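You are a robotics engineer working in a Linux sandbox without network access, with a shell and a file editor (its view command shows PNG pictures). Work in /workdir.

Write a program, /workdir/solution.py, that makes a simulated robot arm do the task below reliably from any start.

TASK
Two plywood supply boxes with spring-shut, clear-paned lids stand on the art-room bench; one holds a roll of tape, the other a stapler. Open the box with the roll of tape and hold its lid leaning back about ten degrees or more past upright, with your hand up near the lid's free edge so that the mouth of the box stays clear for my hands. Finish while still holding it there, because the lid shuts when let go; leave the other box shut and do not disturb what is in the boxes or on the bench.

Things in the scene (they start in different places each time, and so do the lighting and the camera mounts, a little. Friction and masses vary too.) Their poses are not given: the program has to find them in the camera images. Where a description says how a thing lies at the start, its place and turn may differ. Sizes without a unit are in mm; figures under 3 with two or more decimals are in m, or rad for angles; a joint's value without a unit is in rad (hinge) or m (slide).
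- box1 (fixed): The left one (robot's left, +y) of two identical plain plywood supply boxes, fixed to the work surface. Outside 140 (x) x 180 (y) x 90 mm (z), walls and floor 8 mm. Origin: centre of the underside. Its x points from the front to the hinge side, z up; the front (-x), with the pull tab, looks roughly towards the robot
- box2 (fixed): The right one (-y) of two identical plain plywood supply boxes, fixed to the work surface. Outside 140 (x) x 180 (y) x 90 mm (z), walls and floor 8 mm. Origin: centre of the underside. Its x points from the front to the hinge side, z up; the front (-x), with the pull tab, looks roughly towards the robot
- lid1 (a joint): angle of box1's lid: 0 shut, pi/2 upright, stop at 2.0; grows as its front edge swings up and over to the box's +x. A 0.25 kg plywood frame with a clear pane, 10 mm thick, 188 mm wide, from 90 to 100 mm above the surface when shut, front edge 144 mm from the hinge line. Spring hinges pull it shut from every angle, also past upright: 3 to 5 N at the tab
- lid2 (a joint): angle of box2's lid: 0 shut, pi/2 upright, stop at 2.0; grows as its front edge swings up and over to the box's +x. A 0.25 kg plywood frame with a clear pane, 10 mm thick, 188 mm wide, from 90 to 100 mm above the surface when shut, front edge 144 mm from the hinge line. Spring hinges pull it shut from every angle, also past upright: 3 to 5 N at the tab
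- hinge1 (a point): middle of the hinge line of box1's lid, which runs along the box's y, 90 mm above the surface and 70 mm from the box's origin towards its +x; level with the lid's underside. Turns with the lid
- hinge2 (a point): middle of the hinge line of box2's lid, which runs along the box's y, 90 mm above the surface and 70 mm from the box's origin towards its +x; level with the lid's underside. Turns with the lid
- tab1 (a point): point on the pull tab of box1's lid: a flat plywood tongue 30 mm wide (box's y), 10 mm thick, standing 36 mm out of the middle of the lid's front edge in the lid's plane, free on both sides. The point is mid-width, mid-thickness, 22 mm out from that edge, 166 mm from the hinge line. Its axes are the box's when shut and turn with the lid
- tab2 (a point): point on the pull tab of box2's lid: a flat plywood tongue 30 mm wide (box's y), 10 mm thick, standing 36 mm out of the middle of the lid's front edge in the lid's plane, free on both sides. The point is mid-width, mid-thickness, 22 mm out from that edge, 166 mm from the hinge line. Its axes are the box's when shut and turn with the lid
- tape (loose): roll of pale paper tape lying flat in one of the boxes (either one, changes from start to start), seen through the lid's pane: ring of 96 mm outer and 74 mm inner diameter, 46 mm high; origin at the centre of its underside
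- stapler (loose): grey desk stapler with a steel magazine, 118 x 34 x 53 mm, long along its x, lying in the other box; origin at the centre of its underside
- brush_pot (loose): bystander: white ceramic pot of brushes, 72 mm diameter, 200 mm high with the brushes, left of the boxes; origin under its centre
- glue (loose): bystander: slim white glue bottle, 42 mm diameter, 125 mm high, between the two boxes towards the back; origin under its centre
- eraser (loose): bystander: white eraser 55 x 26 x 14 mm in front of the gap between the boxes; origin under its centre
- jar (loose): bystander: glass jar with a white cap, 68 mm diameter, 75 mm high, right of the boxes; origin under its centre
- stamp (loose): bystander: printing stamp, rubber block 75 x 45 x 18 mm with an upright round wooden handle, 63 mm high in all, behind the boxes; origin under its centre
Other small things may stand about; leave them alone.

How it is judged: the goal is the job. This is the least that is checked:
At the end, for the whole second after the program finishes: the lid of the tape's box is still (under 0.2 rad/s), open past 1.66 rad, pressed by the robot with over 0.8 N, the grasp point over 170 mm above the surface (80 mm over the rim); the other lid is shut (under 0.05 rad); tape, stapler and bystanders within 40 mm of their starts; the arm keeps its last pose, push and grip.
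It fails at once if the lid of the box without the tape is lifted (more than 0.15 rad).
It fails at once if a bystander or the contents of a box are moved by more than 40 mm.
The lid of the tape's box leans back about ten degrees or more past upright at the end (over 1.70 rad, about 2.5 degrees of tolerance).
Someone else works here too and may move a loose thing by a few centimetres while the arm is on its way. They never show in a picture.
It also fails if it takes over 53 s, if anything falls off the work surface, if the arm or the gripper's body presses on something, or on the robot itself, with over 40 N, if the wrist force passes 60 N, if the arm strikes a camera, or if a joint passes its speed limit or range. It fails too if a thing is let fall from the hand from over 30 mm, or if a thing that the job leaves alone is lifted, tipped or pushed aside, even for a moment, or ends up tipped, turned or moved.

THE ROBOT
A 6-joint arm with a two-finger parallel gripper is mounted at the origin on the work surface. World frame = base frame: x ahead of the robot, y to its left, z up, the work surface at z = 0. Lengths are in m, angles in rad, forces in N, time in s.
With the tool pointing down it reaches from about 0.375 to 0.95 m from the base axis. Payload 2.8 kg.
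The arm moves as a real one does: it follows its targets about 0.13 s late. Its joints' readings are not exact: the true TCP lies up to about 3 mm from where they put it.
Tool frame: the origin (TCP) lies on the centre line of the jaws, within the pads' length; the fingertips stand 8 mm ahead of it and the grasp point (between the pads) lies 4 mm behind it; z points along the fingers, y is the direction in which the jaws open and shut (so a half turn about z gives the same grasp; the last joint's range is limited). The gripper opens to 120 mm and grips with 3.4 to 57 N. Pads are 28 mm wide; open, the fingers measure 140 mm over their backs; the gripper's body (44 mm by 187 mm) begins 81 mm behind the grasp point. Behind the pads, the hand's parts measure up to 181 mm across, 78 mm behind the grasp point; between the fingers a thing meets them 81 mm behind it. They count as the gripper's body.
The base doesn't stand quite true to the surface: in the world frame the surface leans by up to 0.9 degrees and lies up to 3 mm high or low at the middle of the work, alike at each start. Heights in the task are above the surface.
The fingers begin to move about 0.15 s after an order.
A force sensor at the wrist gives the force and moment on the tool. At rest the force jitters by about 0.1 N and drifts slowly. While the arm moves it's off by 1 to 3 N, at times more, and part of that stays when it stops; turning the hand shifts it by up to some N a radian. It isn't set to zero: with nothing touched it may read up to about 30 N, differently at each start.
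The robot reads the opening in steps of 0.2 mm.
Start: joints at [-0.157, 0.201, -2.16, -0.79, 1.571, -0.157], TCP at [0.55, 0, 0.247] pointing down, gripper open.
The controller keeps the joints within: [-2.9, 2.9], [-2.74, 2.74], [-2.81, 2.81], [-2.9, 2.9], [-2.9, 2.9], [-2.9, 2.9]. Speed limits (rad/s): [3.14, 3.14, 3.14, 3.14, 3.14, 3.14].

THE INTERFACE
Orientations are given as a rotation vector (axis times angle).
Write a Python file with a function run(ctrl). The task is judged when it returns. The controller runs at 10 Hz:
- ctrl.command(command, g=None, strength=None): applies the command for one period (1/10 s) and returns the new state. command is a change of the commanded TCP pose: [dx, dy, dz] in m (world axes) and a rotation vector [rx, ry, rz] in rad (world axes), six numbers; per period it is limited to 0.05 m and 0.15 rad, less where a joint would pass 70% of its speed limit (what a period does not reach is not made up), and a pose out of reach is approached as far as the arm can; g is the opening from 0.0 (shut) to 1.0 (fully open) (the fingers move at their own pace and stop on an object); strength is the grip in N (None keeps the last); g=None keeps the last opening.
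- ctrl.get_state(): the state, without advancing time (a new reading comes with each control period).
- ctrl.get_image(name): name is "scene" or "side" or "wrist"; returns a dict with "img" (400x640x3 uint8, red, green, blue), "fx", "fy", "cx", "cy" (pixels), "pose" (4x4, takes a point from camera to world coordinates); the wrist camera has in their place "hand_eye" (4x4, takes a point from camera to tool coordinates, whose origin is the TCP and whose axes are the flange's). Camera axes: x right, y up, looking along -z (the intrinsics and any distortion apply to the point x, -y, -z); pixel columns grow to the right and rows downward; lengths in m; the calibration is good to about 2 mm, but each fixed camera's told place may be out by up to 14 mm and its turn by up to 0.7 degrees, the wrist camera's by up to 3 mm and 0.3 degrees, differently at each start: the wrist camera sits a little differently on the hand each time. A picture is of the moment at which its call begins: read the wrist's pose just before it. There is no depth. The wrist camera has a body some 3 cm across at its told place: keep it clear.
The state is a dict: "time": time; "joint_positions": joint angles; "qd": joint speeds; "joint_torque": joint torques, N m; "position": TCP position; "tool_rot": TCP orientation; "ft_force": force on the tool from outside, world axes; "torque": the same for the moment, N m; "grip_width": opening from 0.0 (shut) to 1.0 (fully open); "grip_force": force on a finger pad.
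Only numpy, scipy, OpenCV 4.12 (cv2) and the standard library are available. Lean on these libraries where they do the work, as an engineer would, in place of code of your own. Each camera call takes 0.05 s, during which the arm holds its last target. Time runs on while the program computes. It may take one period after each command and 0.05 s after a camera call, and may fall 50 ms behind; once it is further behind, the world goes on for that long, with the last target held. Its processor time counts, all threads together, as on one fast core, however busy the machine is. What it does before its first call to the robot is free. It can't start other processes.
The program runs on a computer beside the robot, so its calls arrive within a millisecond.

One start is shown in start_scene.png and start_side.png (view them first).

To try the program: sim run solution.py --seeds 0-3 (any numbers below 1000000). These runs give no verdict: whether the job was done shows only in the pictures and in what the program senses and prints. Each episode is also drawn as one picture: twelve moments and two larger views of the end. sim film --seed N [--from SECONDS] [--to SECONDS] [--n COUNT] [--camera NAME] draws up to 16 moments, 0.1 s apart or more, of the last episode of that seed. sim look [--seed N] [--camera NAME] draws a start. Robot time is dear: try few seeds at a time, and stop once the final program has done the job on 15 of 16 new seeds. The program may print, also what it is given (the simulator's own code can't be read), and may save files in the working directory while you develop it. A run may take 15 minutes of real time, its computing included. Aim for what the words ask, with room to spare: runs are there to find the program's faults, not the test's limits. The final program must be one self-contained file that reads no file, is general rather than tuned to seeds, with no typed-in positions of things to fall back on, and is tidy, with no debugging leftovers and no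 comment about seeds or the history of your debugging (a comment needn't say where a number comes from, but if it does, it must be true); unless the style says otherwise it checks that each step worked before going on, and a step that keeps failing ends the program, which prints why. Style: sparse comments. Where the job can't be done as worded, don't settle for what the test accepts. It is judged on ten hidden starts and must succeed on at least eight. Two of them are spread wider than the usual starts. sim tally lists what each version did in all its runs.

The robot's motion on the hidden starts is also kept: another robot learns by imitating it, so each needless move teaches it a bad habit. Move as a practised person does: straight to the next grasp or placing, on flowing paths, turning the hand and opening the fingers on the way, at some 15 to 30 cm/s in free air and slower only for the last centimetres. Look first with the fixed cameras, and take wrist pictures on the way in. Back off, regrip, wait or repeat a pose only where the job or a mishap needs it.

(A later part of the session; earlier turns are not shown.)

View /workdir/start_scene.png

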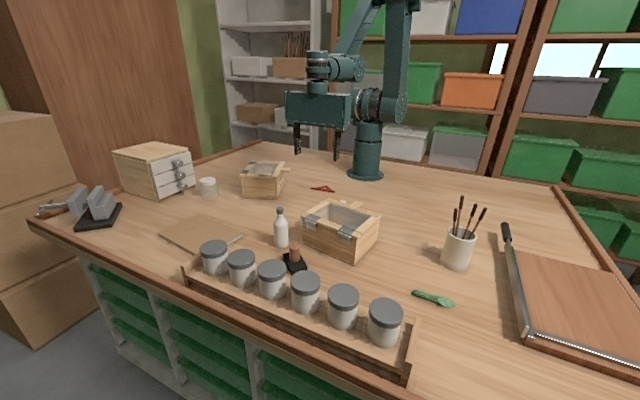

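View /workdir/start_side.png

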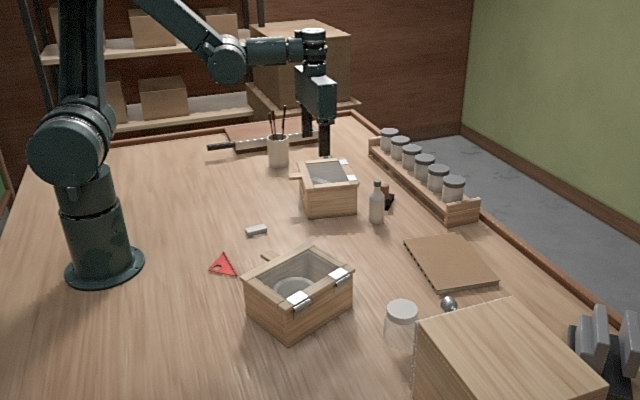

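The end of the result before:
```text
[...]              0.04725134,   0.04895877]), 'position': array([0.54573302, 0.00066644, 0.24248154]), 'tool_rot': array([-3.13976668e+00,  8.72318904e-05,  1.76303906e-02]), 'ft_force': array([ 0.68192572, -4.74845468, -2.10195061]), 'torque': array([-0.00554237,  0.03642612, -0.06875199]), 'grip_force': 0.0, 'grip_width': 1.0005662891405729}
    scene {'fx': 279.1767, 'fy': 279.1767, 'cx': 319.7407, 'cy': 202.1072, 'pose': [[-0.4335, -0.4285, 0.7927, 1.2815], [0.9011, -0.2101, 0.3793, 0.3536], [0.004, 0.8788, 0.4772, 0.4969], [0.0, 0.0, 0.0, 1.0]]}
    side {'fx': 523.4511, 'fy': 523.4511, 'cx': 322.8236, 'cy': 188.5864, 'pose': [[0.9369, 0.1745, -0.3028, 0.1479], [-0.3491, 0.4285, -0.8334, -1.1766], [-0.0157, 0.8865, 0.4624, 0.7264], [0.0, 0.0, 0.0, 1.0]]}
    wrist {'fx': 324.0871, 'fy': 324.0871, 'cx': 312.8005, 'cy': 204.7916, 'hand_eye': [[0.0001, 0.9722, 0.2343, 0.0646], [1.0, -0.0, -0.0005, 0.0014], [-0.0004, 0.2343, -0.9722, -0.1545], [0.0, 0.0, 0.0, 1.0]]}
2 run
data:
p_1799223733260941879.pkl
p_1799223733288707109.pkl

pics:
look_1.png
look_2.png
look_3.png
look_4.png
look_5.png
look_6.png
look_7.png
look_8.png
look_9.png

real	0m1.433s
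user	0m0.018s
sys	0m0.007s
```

```bash
cd /workdir; mkdir -p looks; for s in $(seq 0 39); do p=$(sim look --seed $s --camera wrist | awk '{print $2}'); mv $p looks/w$s.png; done; python3 -c "
import cv2,numpy as np
im=[cv2.resize(cv2.imread(f'looks/w{i}.png'),(400,250),interpolation=cv2.INTER_AREA) for i in range(40)]
cv2.imwrite('m.png',np.vstack([np.hstack(im[i*5:i*5+5]) for i in range(8)]))"
```

View /workdir/m.png

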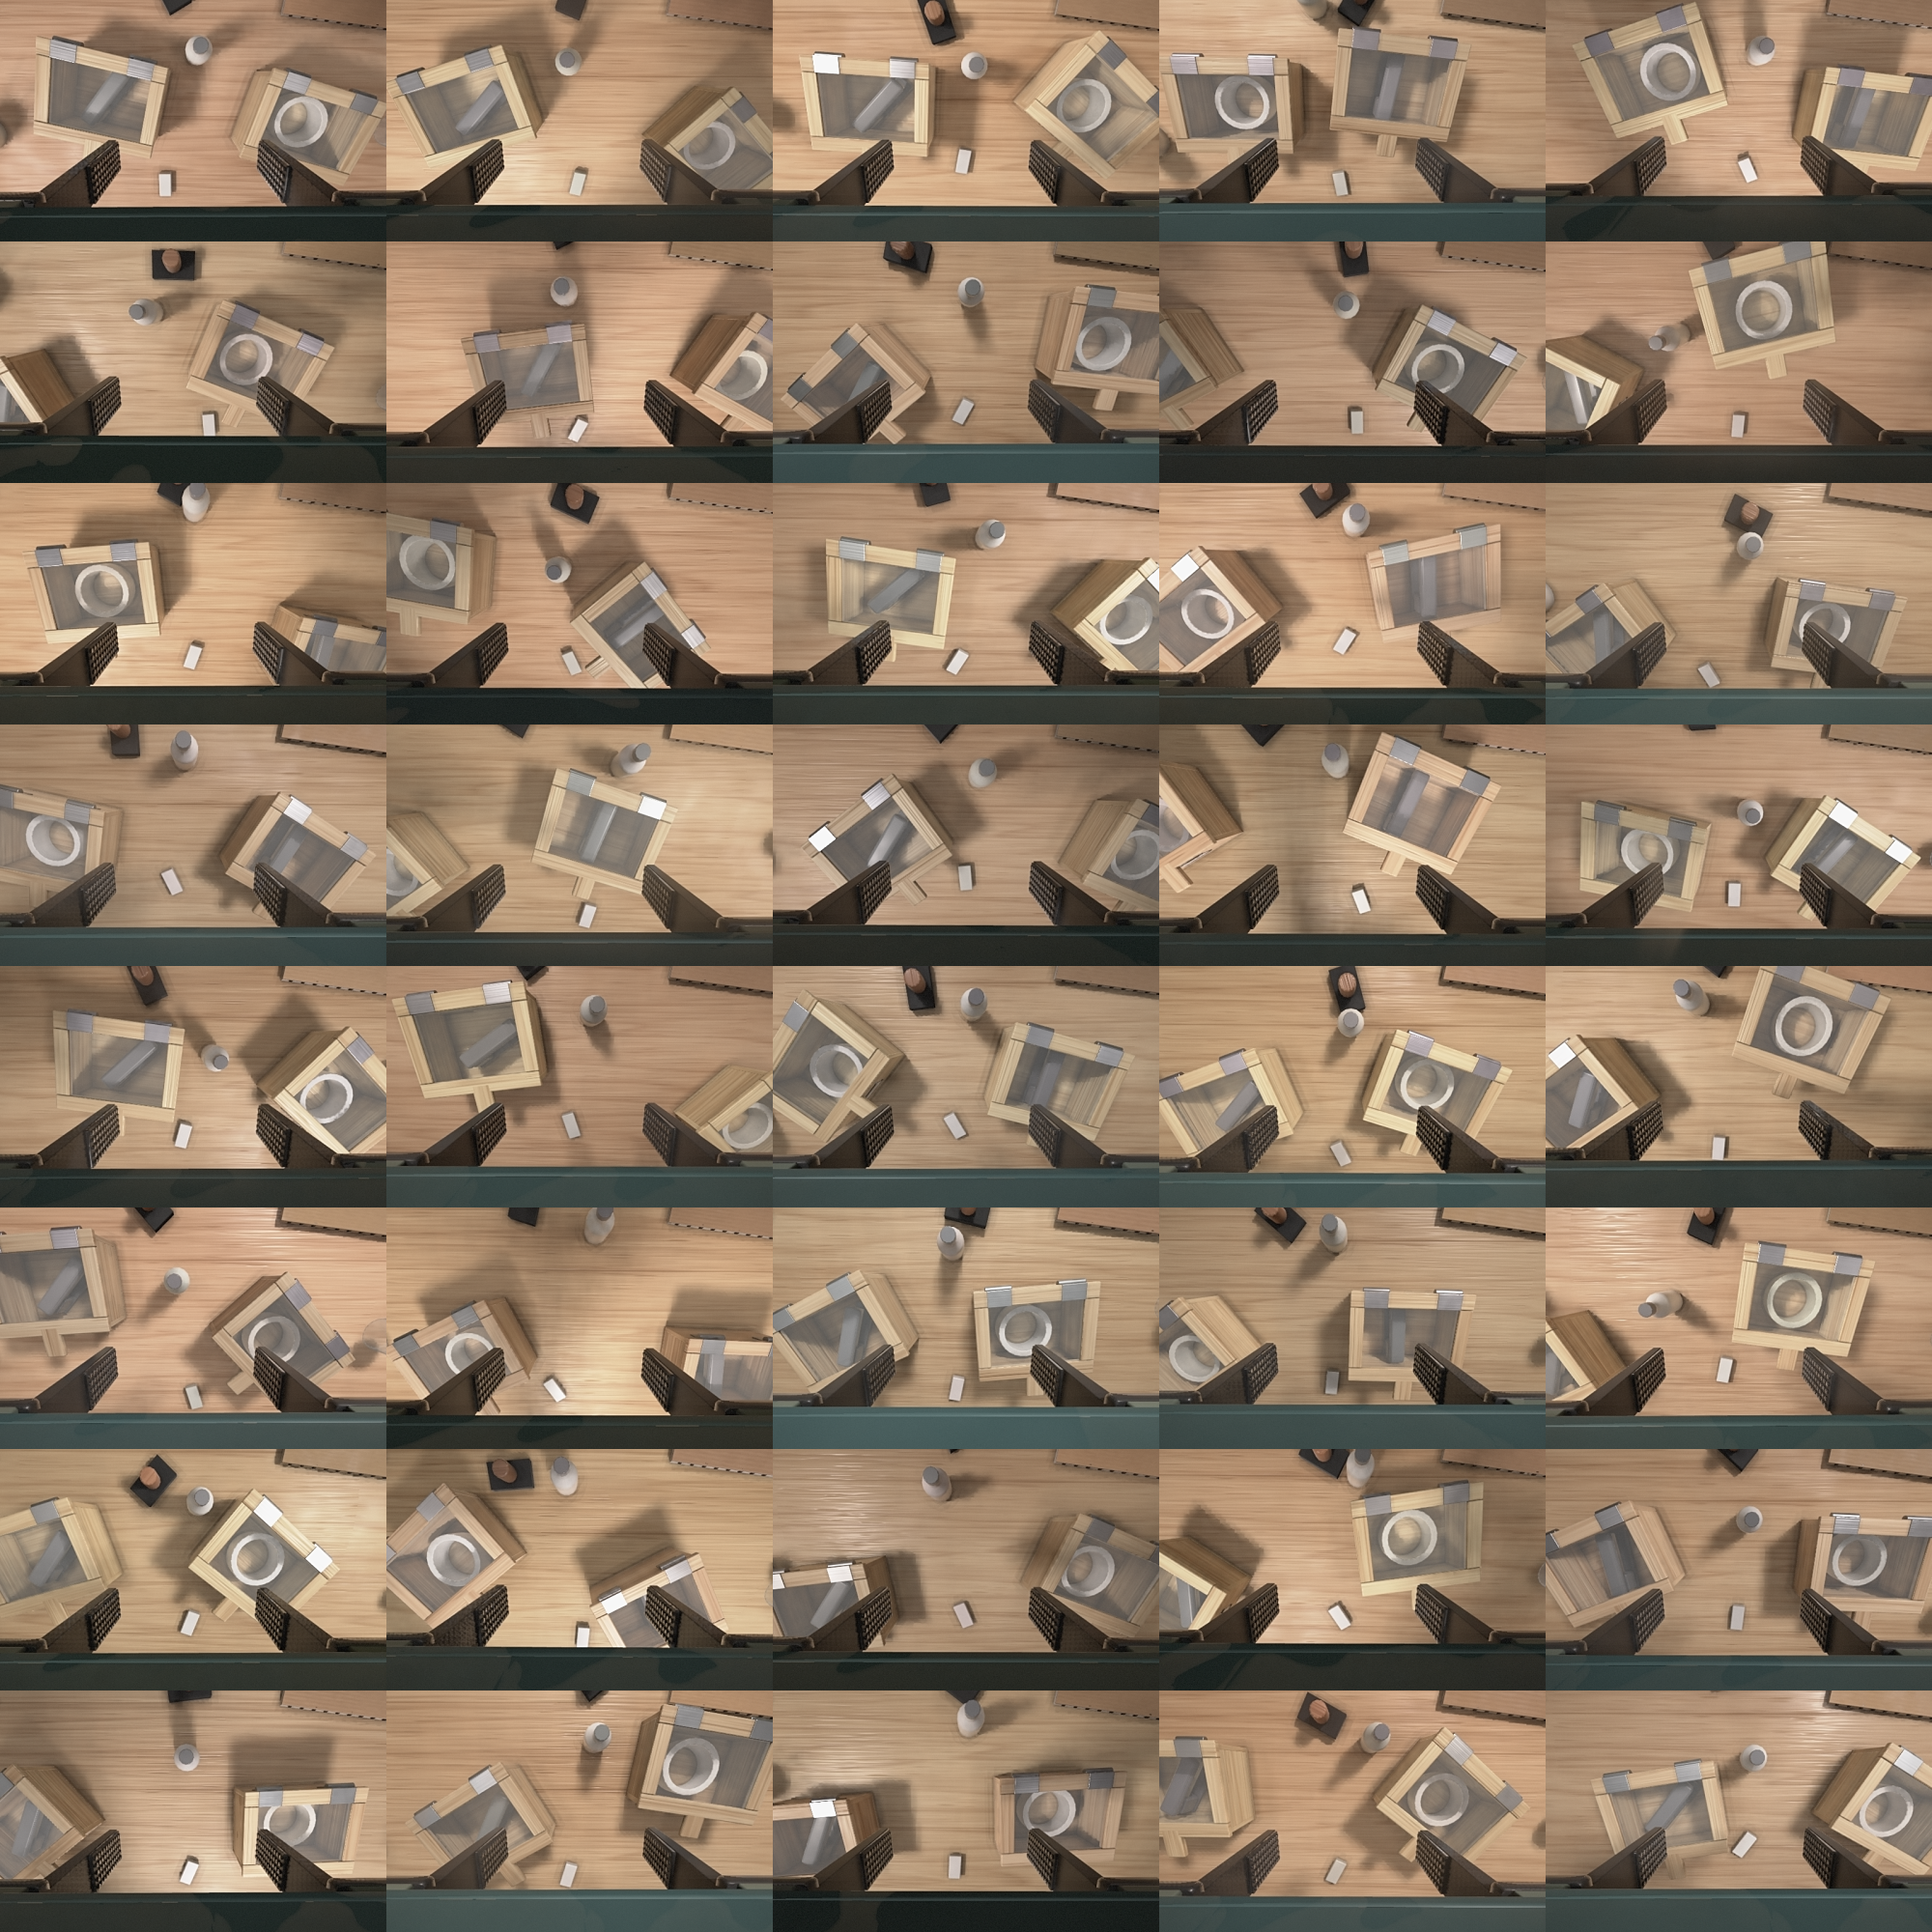

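```bash
cd /workdir; sed -i '/print/d;$d' probe.py; sed -i '$d' probe.py; cat probe.py; f=(data/p_*); mv ${f[0]} data/s0.pkl; mv ${f[1]} data/s1.pkl
for s in 3 5 8 9 10 16 18 26 31 33; do sim run probe.py --seeds $s | head -1; mv data/p_* data/s$s.pkl; done; ls data
```

```text
import numpy as np, pickle, time, os
def run(ctrl):
    s=ctrl.get_state()
    d={'state':s}
    for n in ('scene','side','wrist'):
        d[n]=ctrl.get_image(n)
    k=len(os.listdir('/workdir/data'))
    pickle.dump(d,open(f'/workdir/data/p_{time.time_ns()}.pkl','wb'))
seed 3: ran (1.45 s)
seed 5: ran (1.45 s)
seed 8: ran (1.45 s)
seed 9: ran (1.45 s)
seed 10: ran (1.45 s)
seed 16: ran (1.45 s)
seed 18: ran (1.45 s)
seed 26: ran (1.45 s)
seed 31: ran (1.45 s)
seed 33: ran (1.45 s)
s0.pkl
s1.pkl
s10.pkl
s16.pkl
s18.pkl
s26.pkl
s3.pkl
s31.pkl
s33.pkl
s5.pkl
s8.pkl
s9.pkl
```

```bash
cd /workdir; cat > dev.py <<'E'
import numpy as np, cv2, pickle
from scipy.spatial.transform import Rotation as Rot
SEEDS=[0,1,3,5,8,9,10,16,18,26,31,33]
def load(s):
    d=pickle.load(open(f'data/s{s}.pkl','rb'))
    T=np.eye(4);T[:3,:3]=Rot.from_rotvec(d['state']['tool_rot']).as_matrix();T[:3,3]=d['state']['position']
    d['wrist']['pose']=T@np.array(d['wrist']['hand_eye'])
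    return d
def proj(c,P):
    T=np.array(c['pose']);q=(P-T[:3,3])@T[:3,:3]
    return np.stack([c['cx']+c['fx']*q[...,0]/-q[...,2],c['cy']+c['fy']*q[...,1]/q[...,2]],-1)
def rect(c,z,x0=.35,x1=.85,y0=-.48,y1=.48,r=.0015):
    X,Y=np.meshgrid(np.arange(x1,x0,-r),np.arange(y1,y0,-r),indexing='ij')
    uv=proj(c,np.stack([X,Y,0*X+z],-1)).astype(np.float32)
    return cv2.remap(c['img'],uv[...,0],uv[...,1],cv2.INTER_CUBIC)
E
python3 -c "
from dev import *
rows=[np.hstack([rect(load(s)[n],.1) for n in ('scene','side','wrist')]) for s in [0,3,5,9,18,26]]
cv2.imwrite('m.png',np.vstack(rows)[...,::-1])
d=load(3)
cv2.imwrite('m2.png',rect(d['wrist'],.1,.48,.76,-.22,.06,.00025)[...,::-1])
"
```

View /workdir/m.png

View /workdir/m2.png

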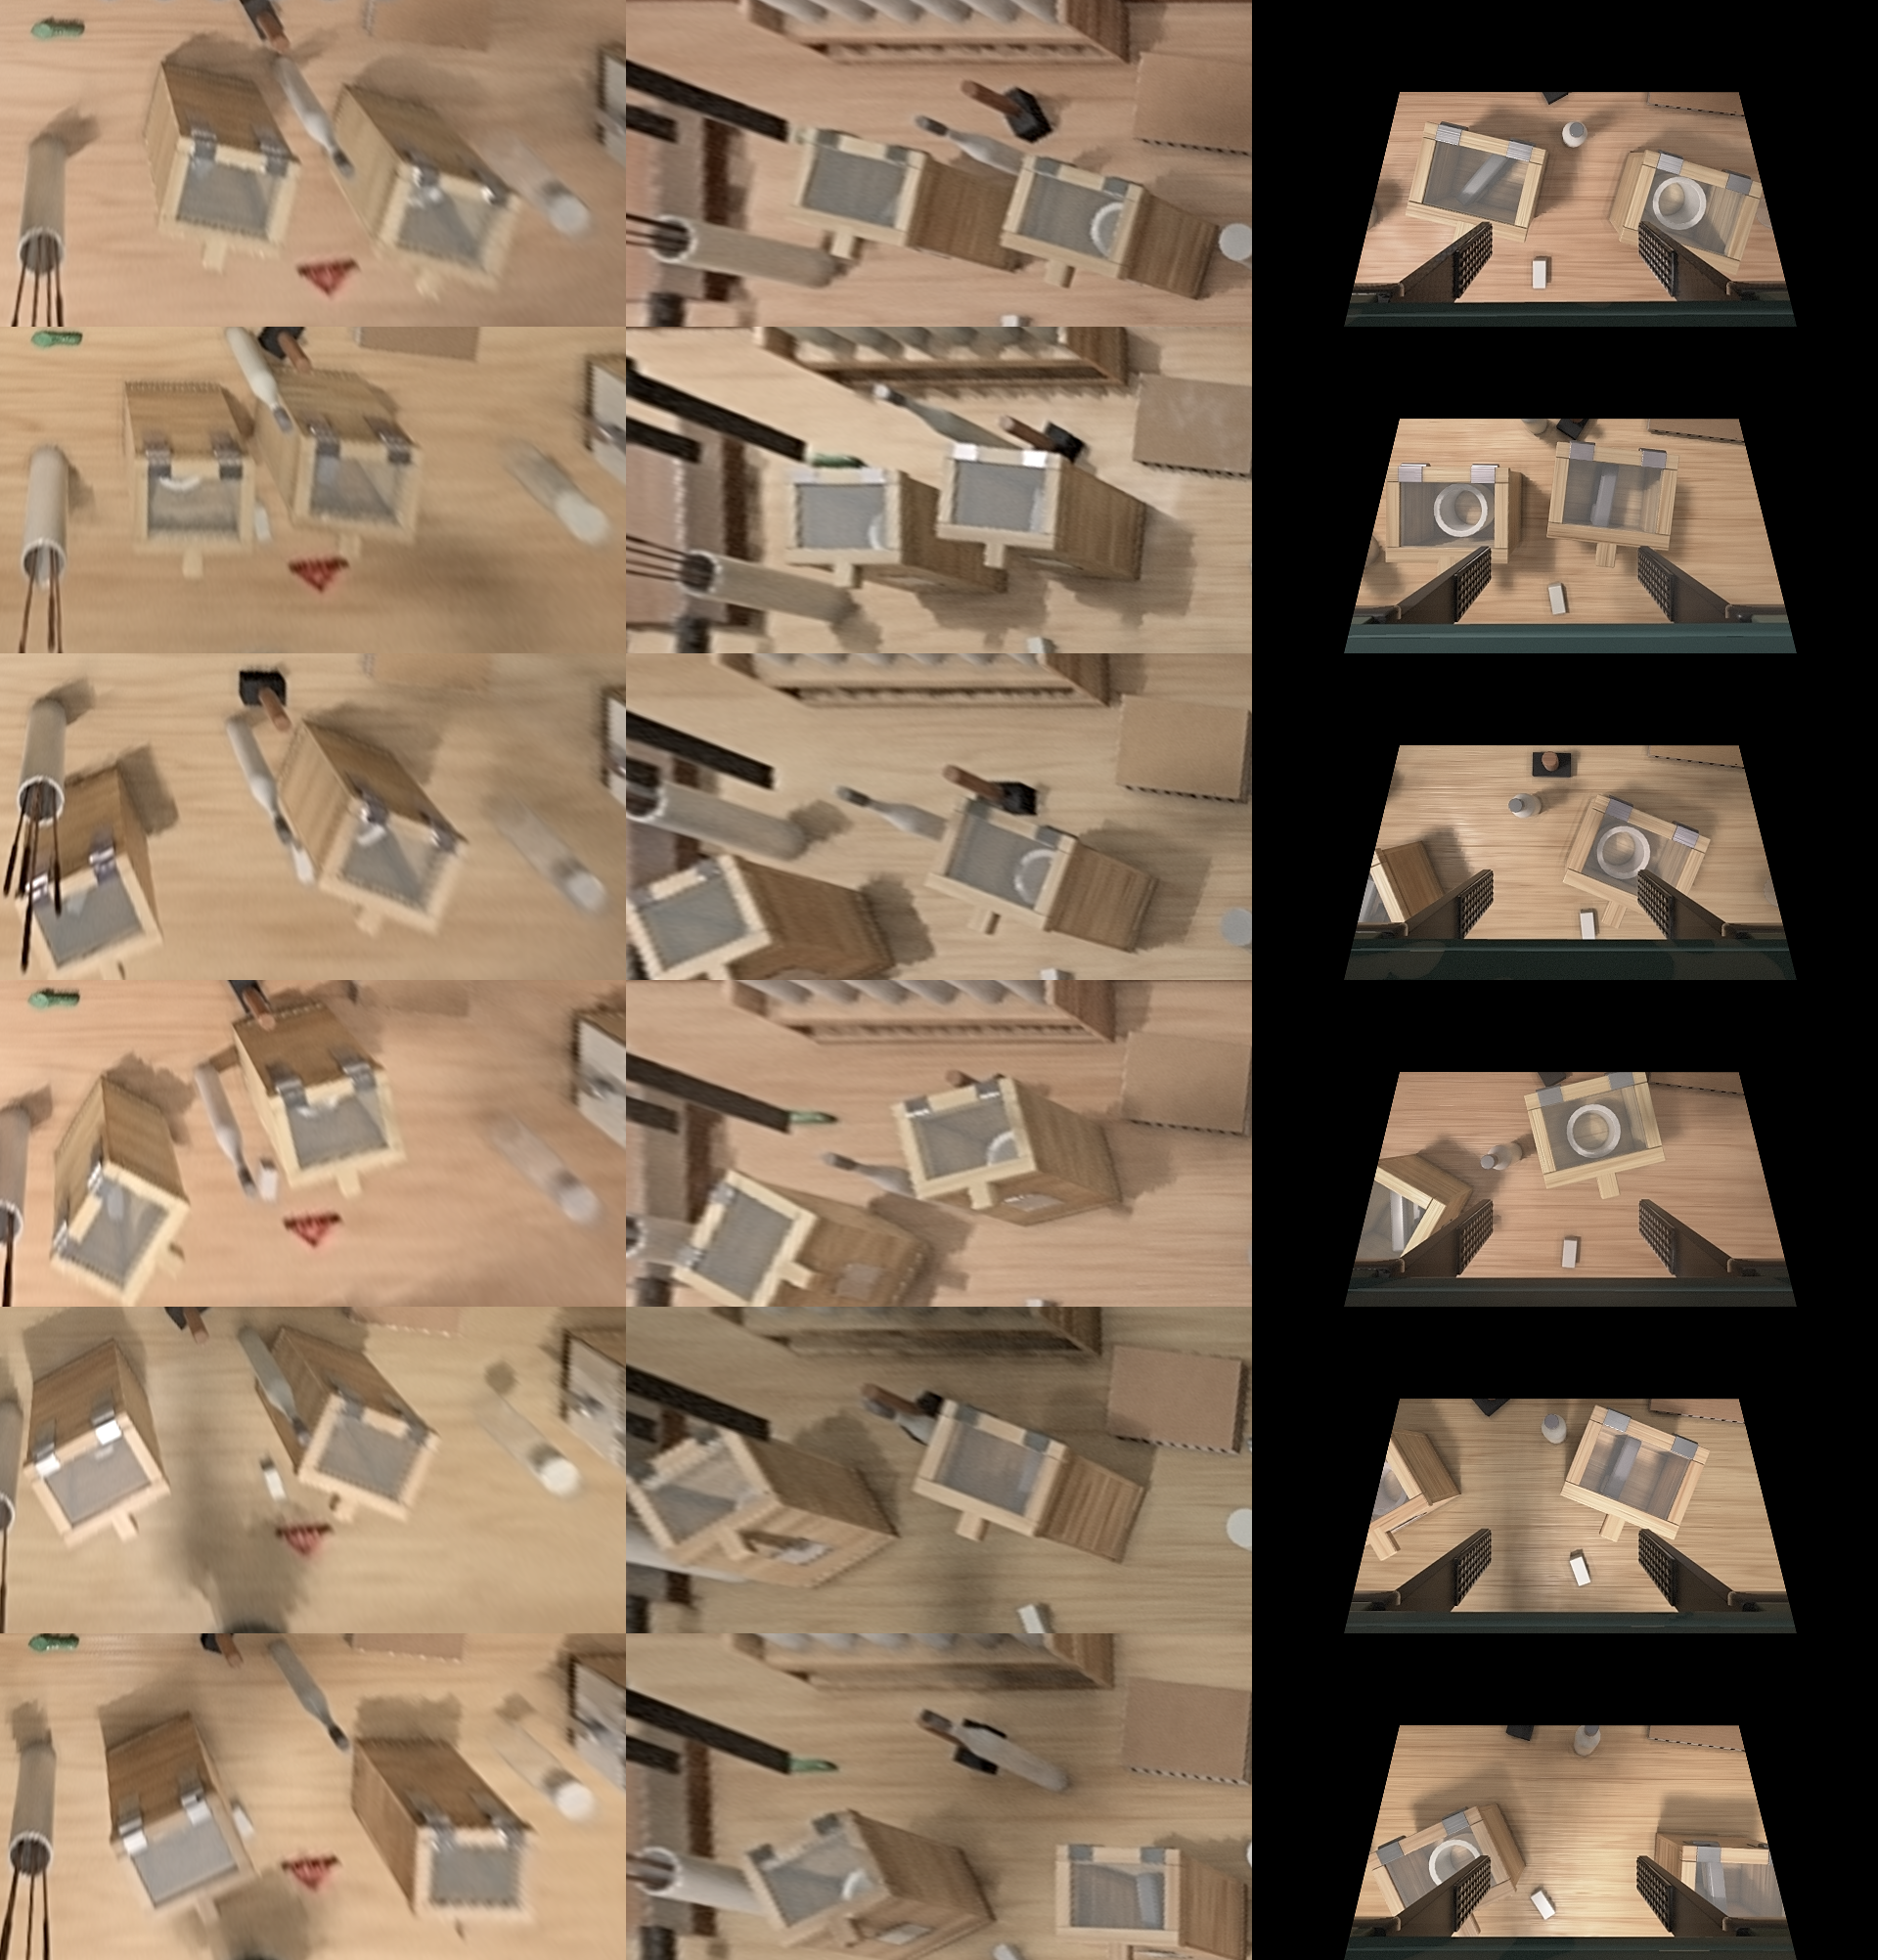

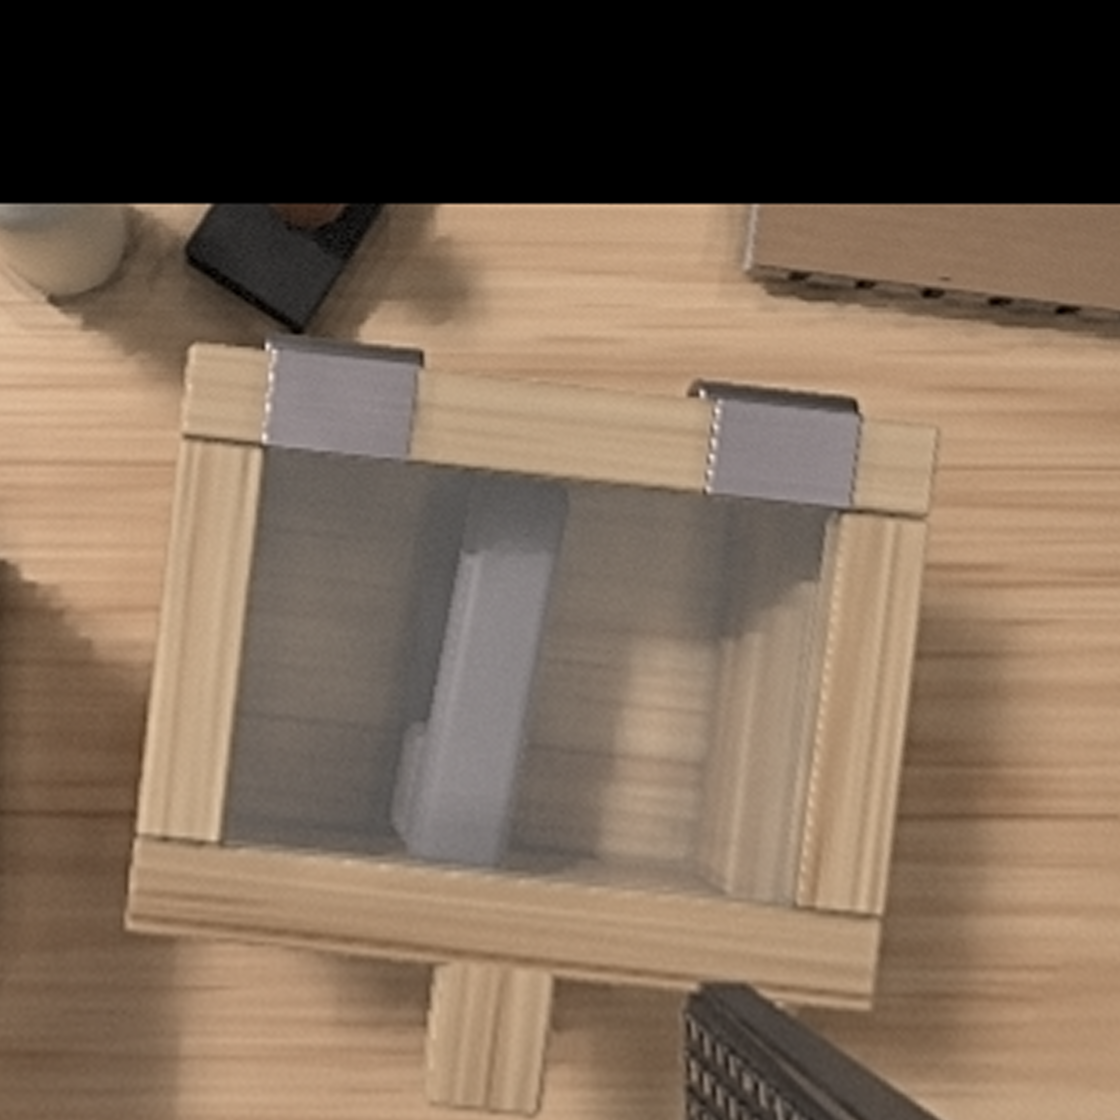

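```bash
cd /workdir; cat > vis.py <<'E'
import cv2
import numpy as np
from scipy.spatial.transform import Rotation as Rot

cv2.setNumThreads(1)

# Box frame: origin under the box's centre, x towards the hinge.
LID_TOP = 0.100
LID_FRONT, LID_BACK, LID_HALF = -0.074, 0.070, 0.094
PANE_FRONT, PANE_BACK, PANE_HALF = -0.052, 0.048, 0.072
PLATE_IN, PLATE_OUT = 0.037, 0.073
TAB_END, TAB_HALF = -0.110, 0.015
TAPE_TOP = 0.054
MAX_OPENING = 0.120
CELL = 0.005
YAWS = np.radians(np.arange(-75, 76, 5))


def turn(yaw):
    c, s = np.cos(yaw), np.sin(yaw)
    return np.array([[c, -s, 0], [s, c, 0], [0, 0, 1]])


def to_world(box, points):
    return points @ turn(box[3]).T + box[:3]


class View:
    """A calibrated picture, with the robot's hand masked out of it."""

    def __init__(self, shot, state=None):
        self.focal = np.array([shot["fx"], shot["fy"]])
        self.centre = np.array([shot["cx"], shot["cy"]])
        self.log = cv2.log(shot["img"].astype(np.float32) + 8)
        self.clear = np.ones(self.log.shape[:2], np.uint8)
        if "pose" in shot:
            self.pose = np.asarray(shot["pose"])
            return
        tool = np.eye(4)
        tool[:3, :3] = Rot.from_rotvec(state["tool_rot"]).as_matrix()
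        tool[:3, 3] = state["position"]
        self.pose = tool @ np.asarray(shot["hand_eye"])
        gap = state["grip_width"] * MAX_OPENING / 2
        fingers = [((-0.018, 0.018), (s * (gap - 0.004), s * (gap + 0.015)), (-0.085, 0.011)) for s in (-1, 1)]
        for part in fingers + [((-0.03, 0.026), (-0.1, 0.1), (-0.12, -0.080))]:
            corners = np.stack(np.meshgrid(*part), -1).reshape(-1, 3) @ tool[:3, :3].T + tool[:3, 3]
            cv2.fillConvexPoly(self.clear, cv2.convexHull(self.project(corners).astype(np.int32)), 0)

    def project(self, points):
        q = (points - self.pose[:3, 3]) @ self.pose[:3, :3]
        return self.centre + self.focal * q[..., :2] * (1, -1) / np.maximum(-q[..., 2:], 1e-3)

    def sample(self, pixels):
        """Log colours at a 2-D array of pixels, and which of them are in clear view."""
        pixels = pixels.astype(np.float32)
        return (cv2.remap(self.log, pixels, None, cv2.INTER_LINEAR, borderMode=cv2.BORDER_REPLICATE),
                cv2.remap(self.clear, pixels, None, cv2.INTER_NEAREST) > 0)


def lid_templates():
    """Per yaw, a mask of the lid's wood and one of its grey parts."""
    axis = np.arange(-72, 72 + 1) * CELL / 3
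    grid = np.stack(np.meshgrid(axis, axis, [0], indexing="ij"), -1)[:, :, 0]
    out = []
    for yaw in YAWS:
        x, y, _ = np.moveaxis(grid @ turn(yaw), -1, 0)
        y = abs(y)
        lid = (x > LID_FRONT) & (x < LID_BACK) & (y < LID_HALF)
        pane = (x > PANE_FRONT) & (x < PANE_BACK) & (y < PANE_HALF)
        core = (x > PANE_FRONT + 0.02) & (x < PANE_BACK - 0.02) & (y < PANE_HALF - 0.02)
        plates = lid & (x >= PANE_BACK) & (y > PLATE_IN) & (y < PLATE_OUT)
        masks = (lid & ~pane & ~plates, (pane | plates) - 0.7 * core)
        masks = [cv2.blur(m.astype(np.float32), (3, 3))[::3, ::3] for m in masks]
        out.append([m / m.sum() for m in masks])
    return out


TEMPLATES = lid_templates()


def lid_scores(view, grid):
    """How much the picture looks like a lid at each yaw and grid point."""
    colour, clear = view.sample(view.project(grid))
    warmth = colour[..., 0] - colour[..., 2]
    wood = np.median(warmth[clear])
    grey = np.clip((0.85 - warmth / wood) / 0.35, 0, 1)
    grey = ((grey - 0.5) * clear).astype(np.float32)
    return np.array([cv2.filter2D(grey, -1, g - w, borderType=cv2.BORDER_CONSTANT) for w, g in TEMPLATES])
E
cat > t1.py <<'E'
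from vis import *
import pickle,time
from dev import SEEDS
rows=[]
for s in SEEDS[:12:2]+[31,33]:
    d=pickle.load(open(f'data/s{s}.pkl','rb'))
    V=[View(d[n],d['state']) for n in('scene','side','wrist')]
    grid=np.stack(np.meshgrid(np.arange(.25,.95,CELL),np.arange(-.6,.6,CELL),[LID_TOP],indexing='ij'),-1)[:,:,0]
    row=[]
    t=time.time()
    for v in V:
        S=lid_scores(v,grid)
        c,cl=v.sample(v.project(grid)); w=c[...,0]-c[...,2]; w=w/np.median(w[cl])
        row+= [w*cl*170,S.max(0)*255]
        M=S.max(0).copy()
        for k in range(3):
            i,j=np.unravel_index(M.argmax(),M.shape); print(s,grid[i,j,:2].round(3),np.degrees(YAWS[S[:,i,j].argmax()]).round(),M[i,j].round(2),end=' | ');cv2.circle(M,(j,i),25,0,-1)
        print()
    print(time.time()-t)
    rows.append(np.hstack([r[::-1,::-1] for r in row]))
cv2.imwrite('m.png',cv2.resize(np.clip(np.vstack(rows),0,255).astype(np.uint8),None,fx=1.35,fy=1.35))
im=d['wrist']['img'].copy(); im[V[2].clear==0,0]+=80; cv2.imwrite('m2.png',cv2.resize(im[...,::-1],None,fx=2,fy=2))
E
python3 t1.py
```

View /workdir/m.png

View /workdir/m2.png

```text
0 [0.56  0.125] -10.0 0.59 | 0 [ 0.52  -0.195] -20.0 0.53 | 0 [ 0.655 -0.5  ] 65.0 0.42 | 
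0 [ 0.52 -0.21] -15.0 0.68 | 0 [0.56  0.115] -10.0 0.61 | 0 [0.89  0.235] -25.0 0.43 | 
0 [0.575 0.135] -10.0 0.66 | 0 [ 0.535 -0.195] -20.0 0.52 | 0 [0.76  0.135] 0.0 0.18 | 
0.22846198081970215
3 [0.58  0.185] 0.0 0.56 | 3 [ 0.61  -0.065] -5.0 0.52 | 3 [ 0.68  -0.485] 65.0 0.43 | 
3 [ 0.595 -0.125] 75.0 0.59 | 3 [0.55 0.14] 5.0 0.59 | 3 [ 0.895 -0.03 ] 0.0 0.38 | 
3 [0.565 0.18 ] 0.0 0.79 | 3 [ 0.595 -0.075] -5.0 0.73 | 3 [ 0.76 -0.17] 0.0 0.18 | 
0.22037887573242188
8 [0.555 0.33 ] 30.0 0.66 | 8 [ 0.53 -0.14] -25.0 0.52 | 8 [0.93 0.28] 5.0 0.35 | 
8 [ 0.515 -0.21 ] 65.0 0.52 | 8 [0.52  0.285] 30.0 0.51 | 8 [0.77  0.525] 5.0 0.45 | 
8 [ 0.525 -0.16 ] -25.0 0.49 | 8 [0.525 0.325] 25.0 0.29 | 8 [0.76 0.11] 0.0 0.18 | 
0.21514010429382324
10 [ 0.45 -0.24] -10.0 0.57 | 10 [0.575 0.155] 5.0 0.55 | 10 [ 0.615 -0.56 ] 60.0 0.4 | 
10 [ 0.43  -0.245] -10.0 0.58 | 10 [0.545 0.165] 5.0 0.54 | 10 [0.905 0.285] -25.0 0.42 | 
10 [0.56 0.14] 10.0 0.51 | 10 [0.735 0.03 ] -20.0 0.23 | 10 [ 0.435 -0.255] -15.0 0.2 | 
0.21653413772583008
18 [0.6   0.335] 30.0 0.56 | 18 [0.3  0.09] 0.0 0.47 | 18 [ 0.635 -0.08 ] -25.0 0.44 | 
18 [ 0.6   -0.085] -15.0 0.6 | 18 [0.575 0.355] 35.0 0.45 | 18 [0.905 0.285] -25.0 0.42 | 
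18 [ 0.6  -0.11] -20.0 0.55 | 18 [0.565 0.32 ] 30.0 0.25 | 18 [0.715 0.05 ] -25.0 0.21 | 
0.21710634231567383
31 [0.545 0.205] 40.0 0.64 | 31 [ 0.43 -0.12] -65.0 0.54 | 31 [0.905 0.19 ] 5.0 0.41 | 
31 [ 0.44  -0.155] 30.0 0.55 | 31 [0.53 0.19] 40.0 0.54 | 31 [0.875 0.235] -25.0 0.46 | 
31 [0.555 0.21 ] 40.0 0.65 | 31 [ 0.48 -0.13] 30.0 0.32 | 31 [0.705 0.065] -5.0 0.24 | 
0.21311450004577637
31 [0.545 0.205] 40.0 0.64 | 31 [ 0.43 -0.12] -65.0 0.54 | 31 [0.905 0.19 ] 5.0 0.41 | 
31 [ 0.44  -0.155] 30.0 0.55 | 31 [0.53 0.19] 40.0 0.54 | 31 [0.875 0.235] -25.0 0.46 | 
31 [0.555 0.21 ] 40.0 0.65 | 31 [ 0.48 -0.13] 30.0 0.32 | 31 [0.705 0.065] -5.0 0.24 | 
0.21185731887817383
33 [ 0.585 -0.1  ] 5.0 0.59 | 33 [0.475 0.305] 65.0 0.49 | 33 [ 0.655 -0.495] 65.0 0.41 | 
33 [ 0.57 -0.13] 10.0 0.59 | 33 [0.46 0.27] 55.0 0.5 | 33 [0.895 0.235] -25.0 0.42 | 
33 [ 0.585 -0.105] 5.0 0.72 | 33 [0.735 0.025] -25.0 0.23 | 33 [0.49 0.3 ] 50.0 0.23 | 
0.21198797225952148
```

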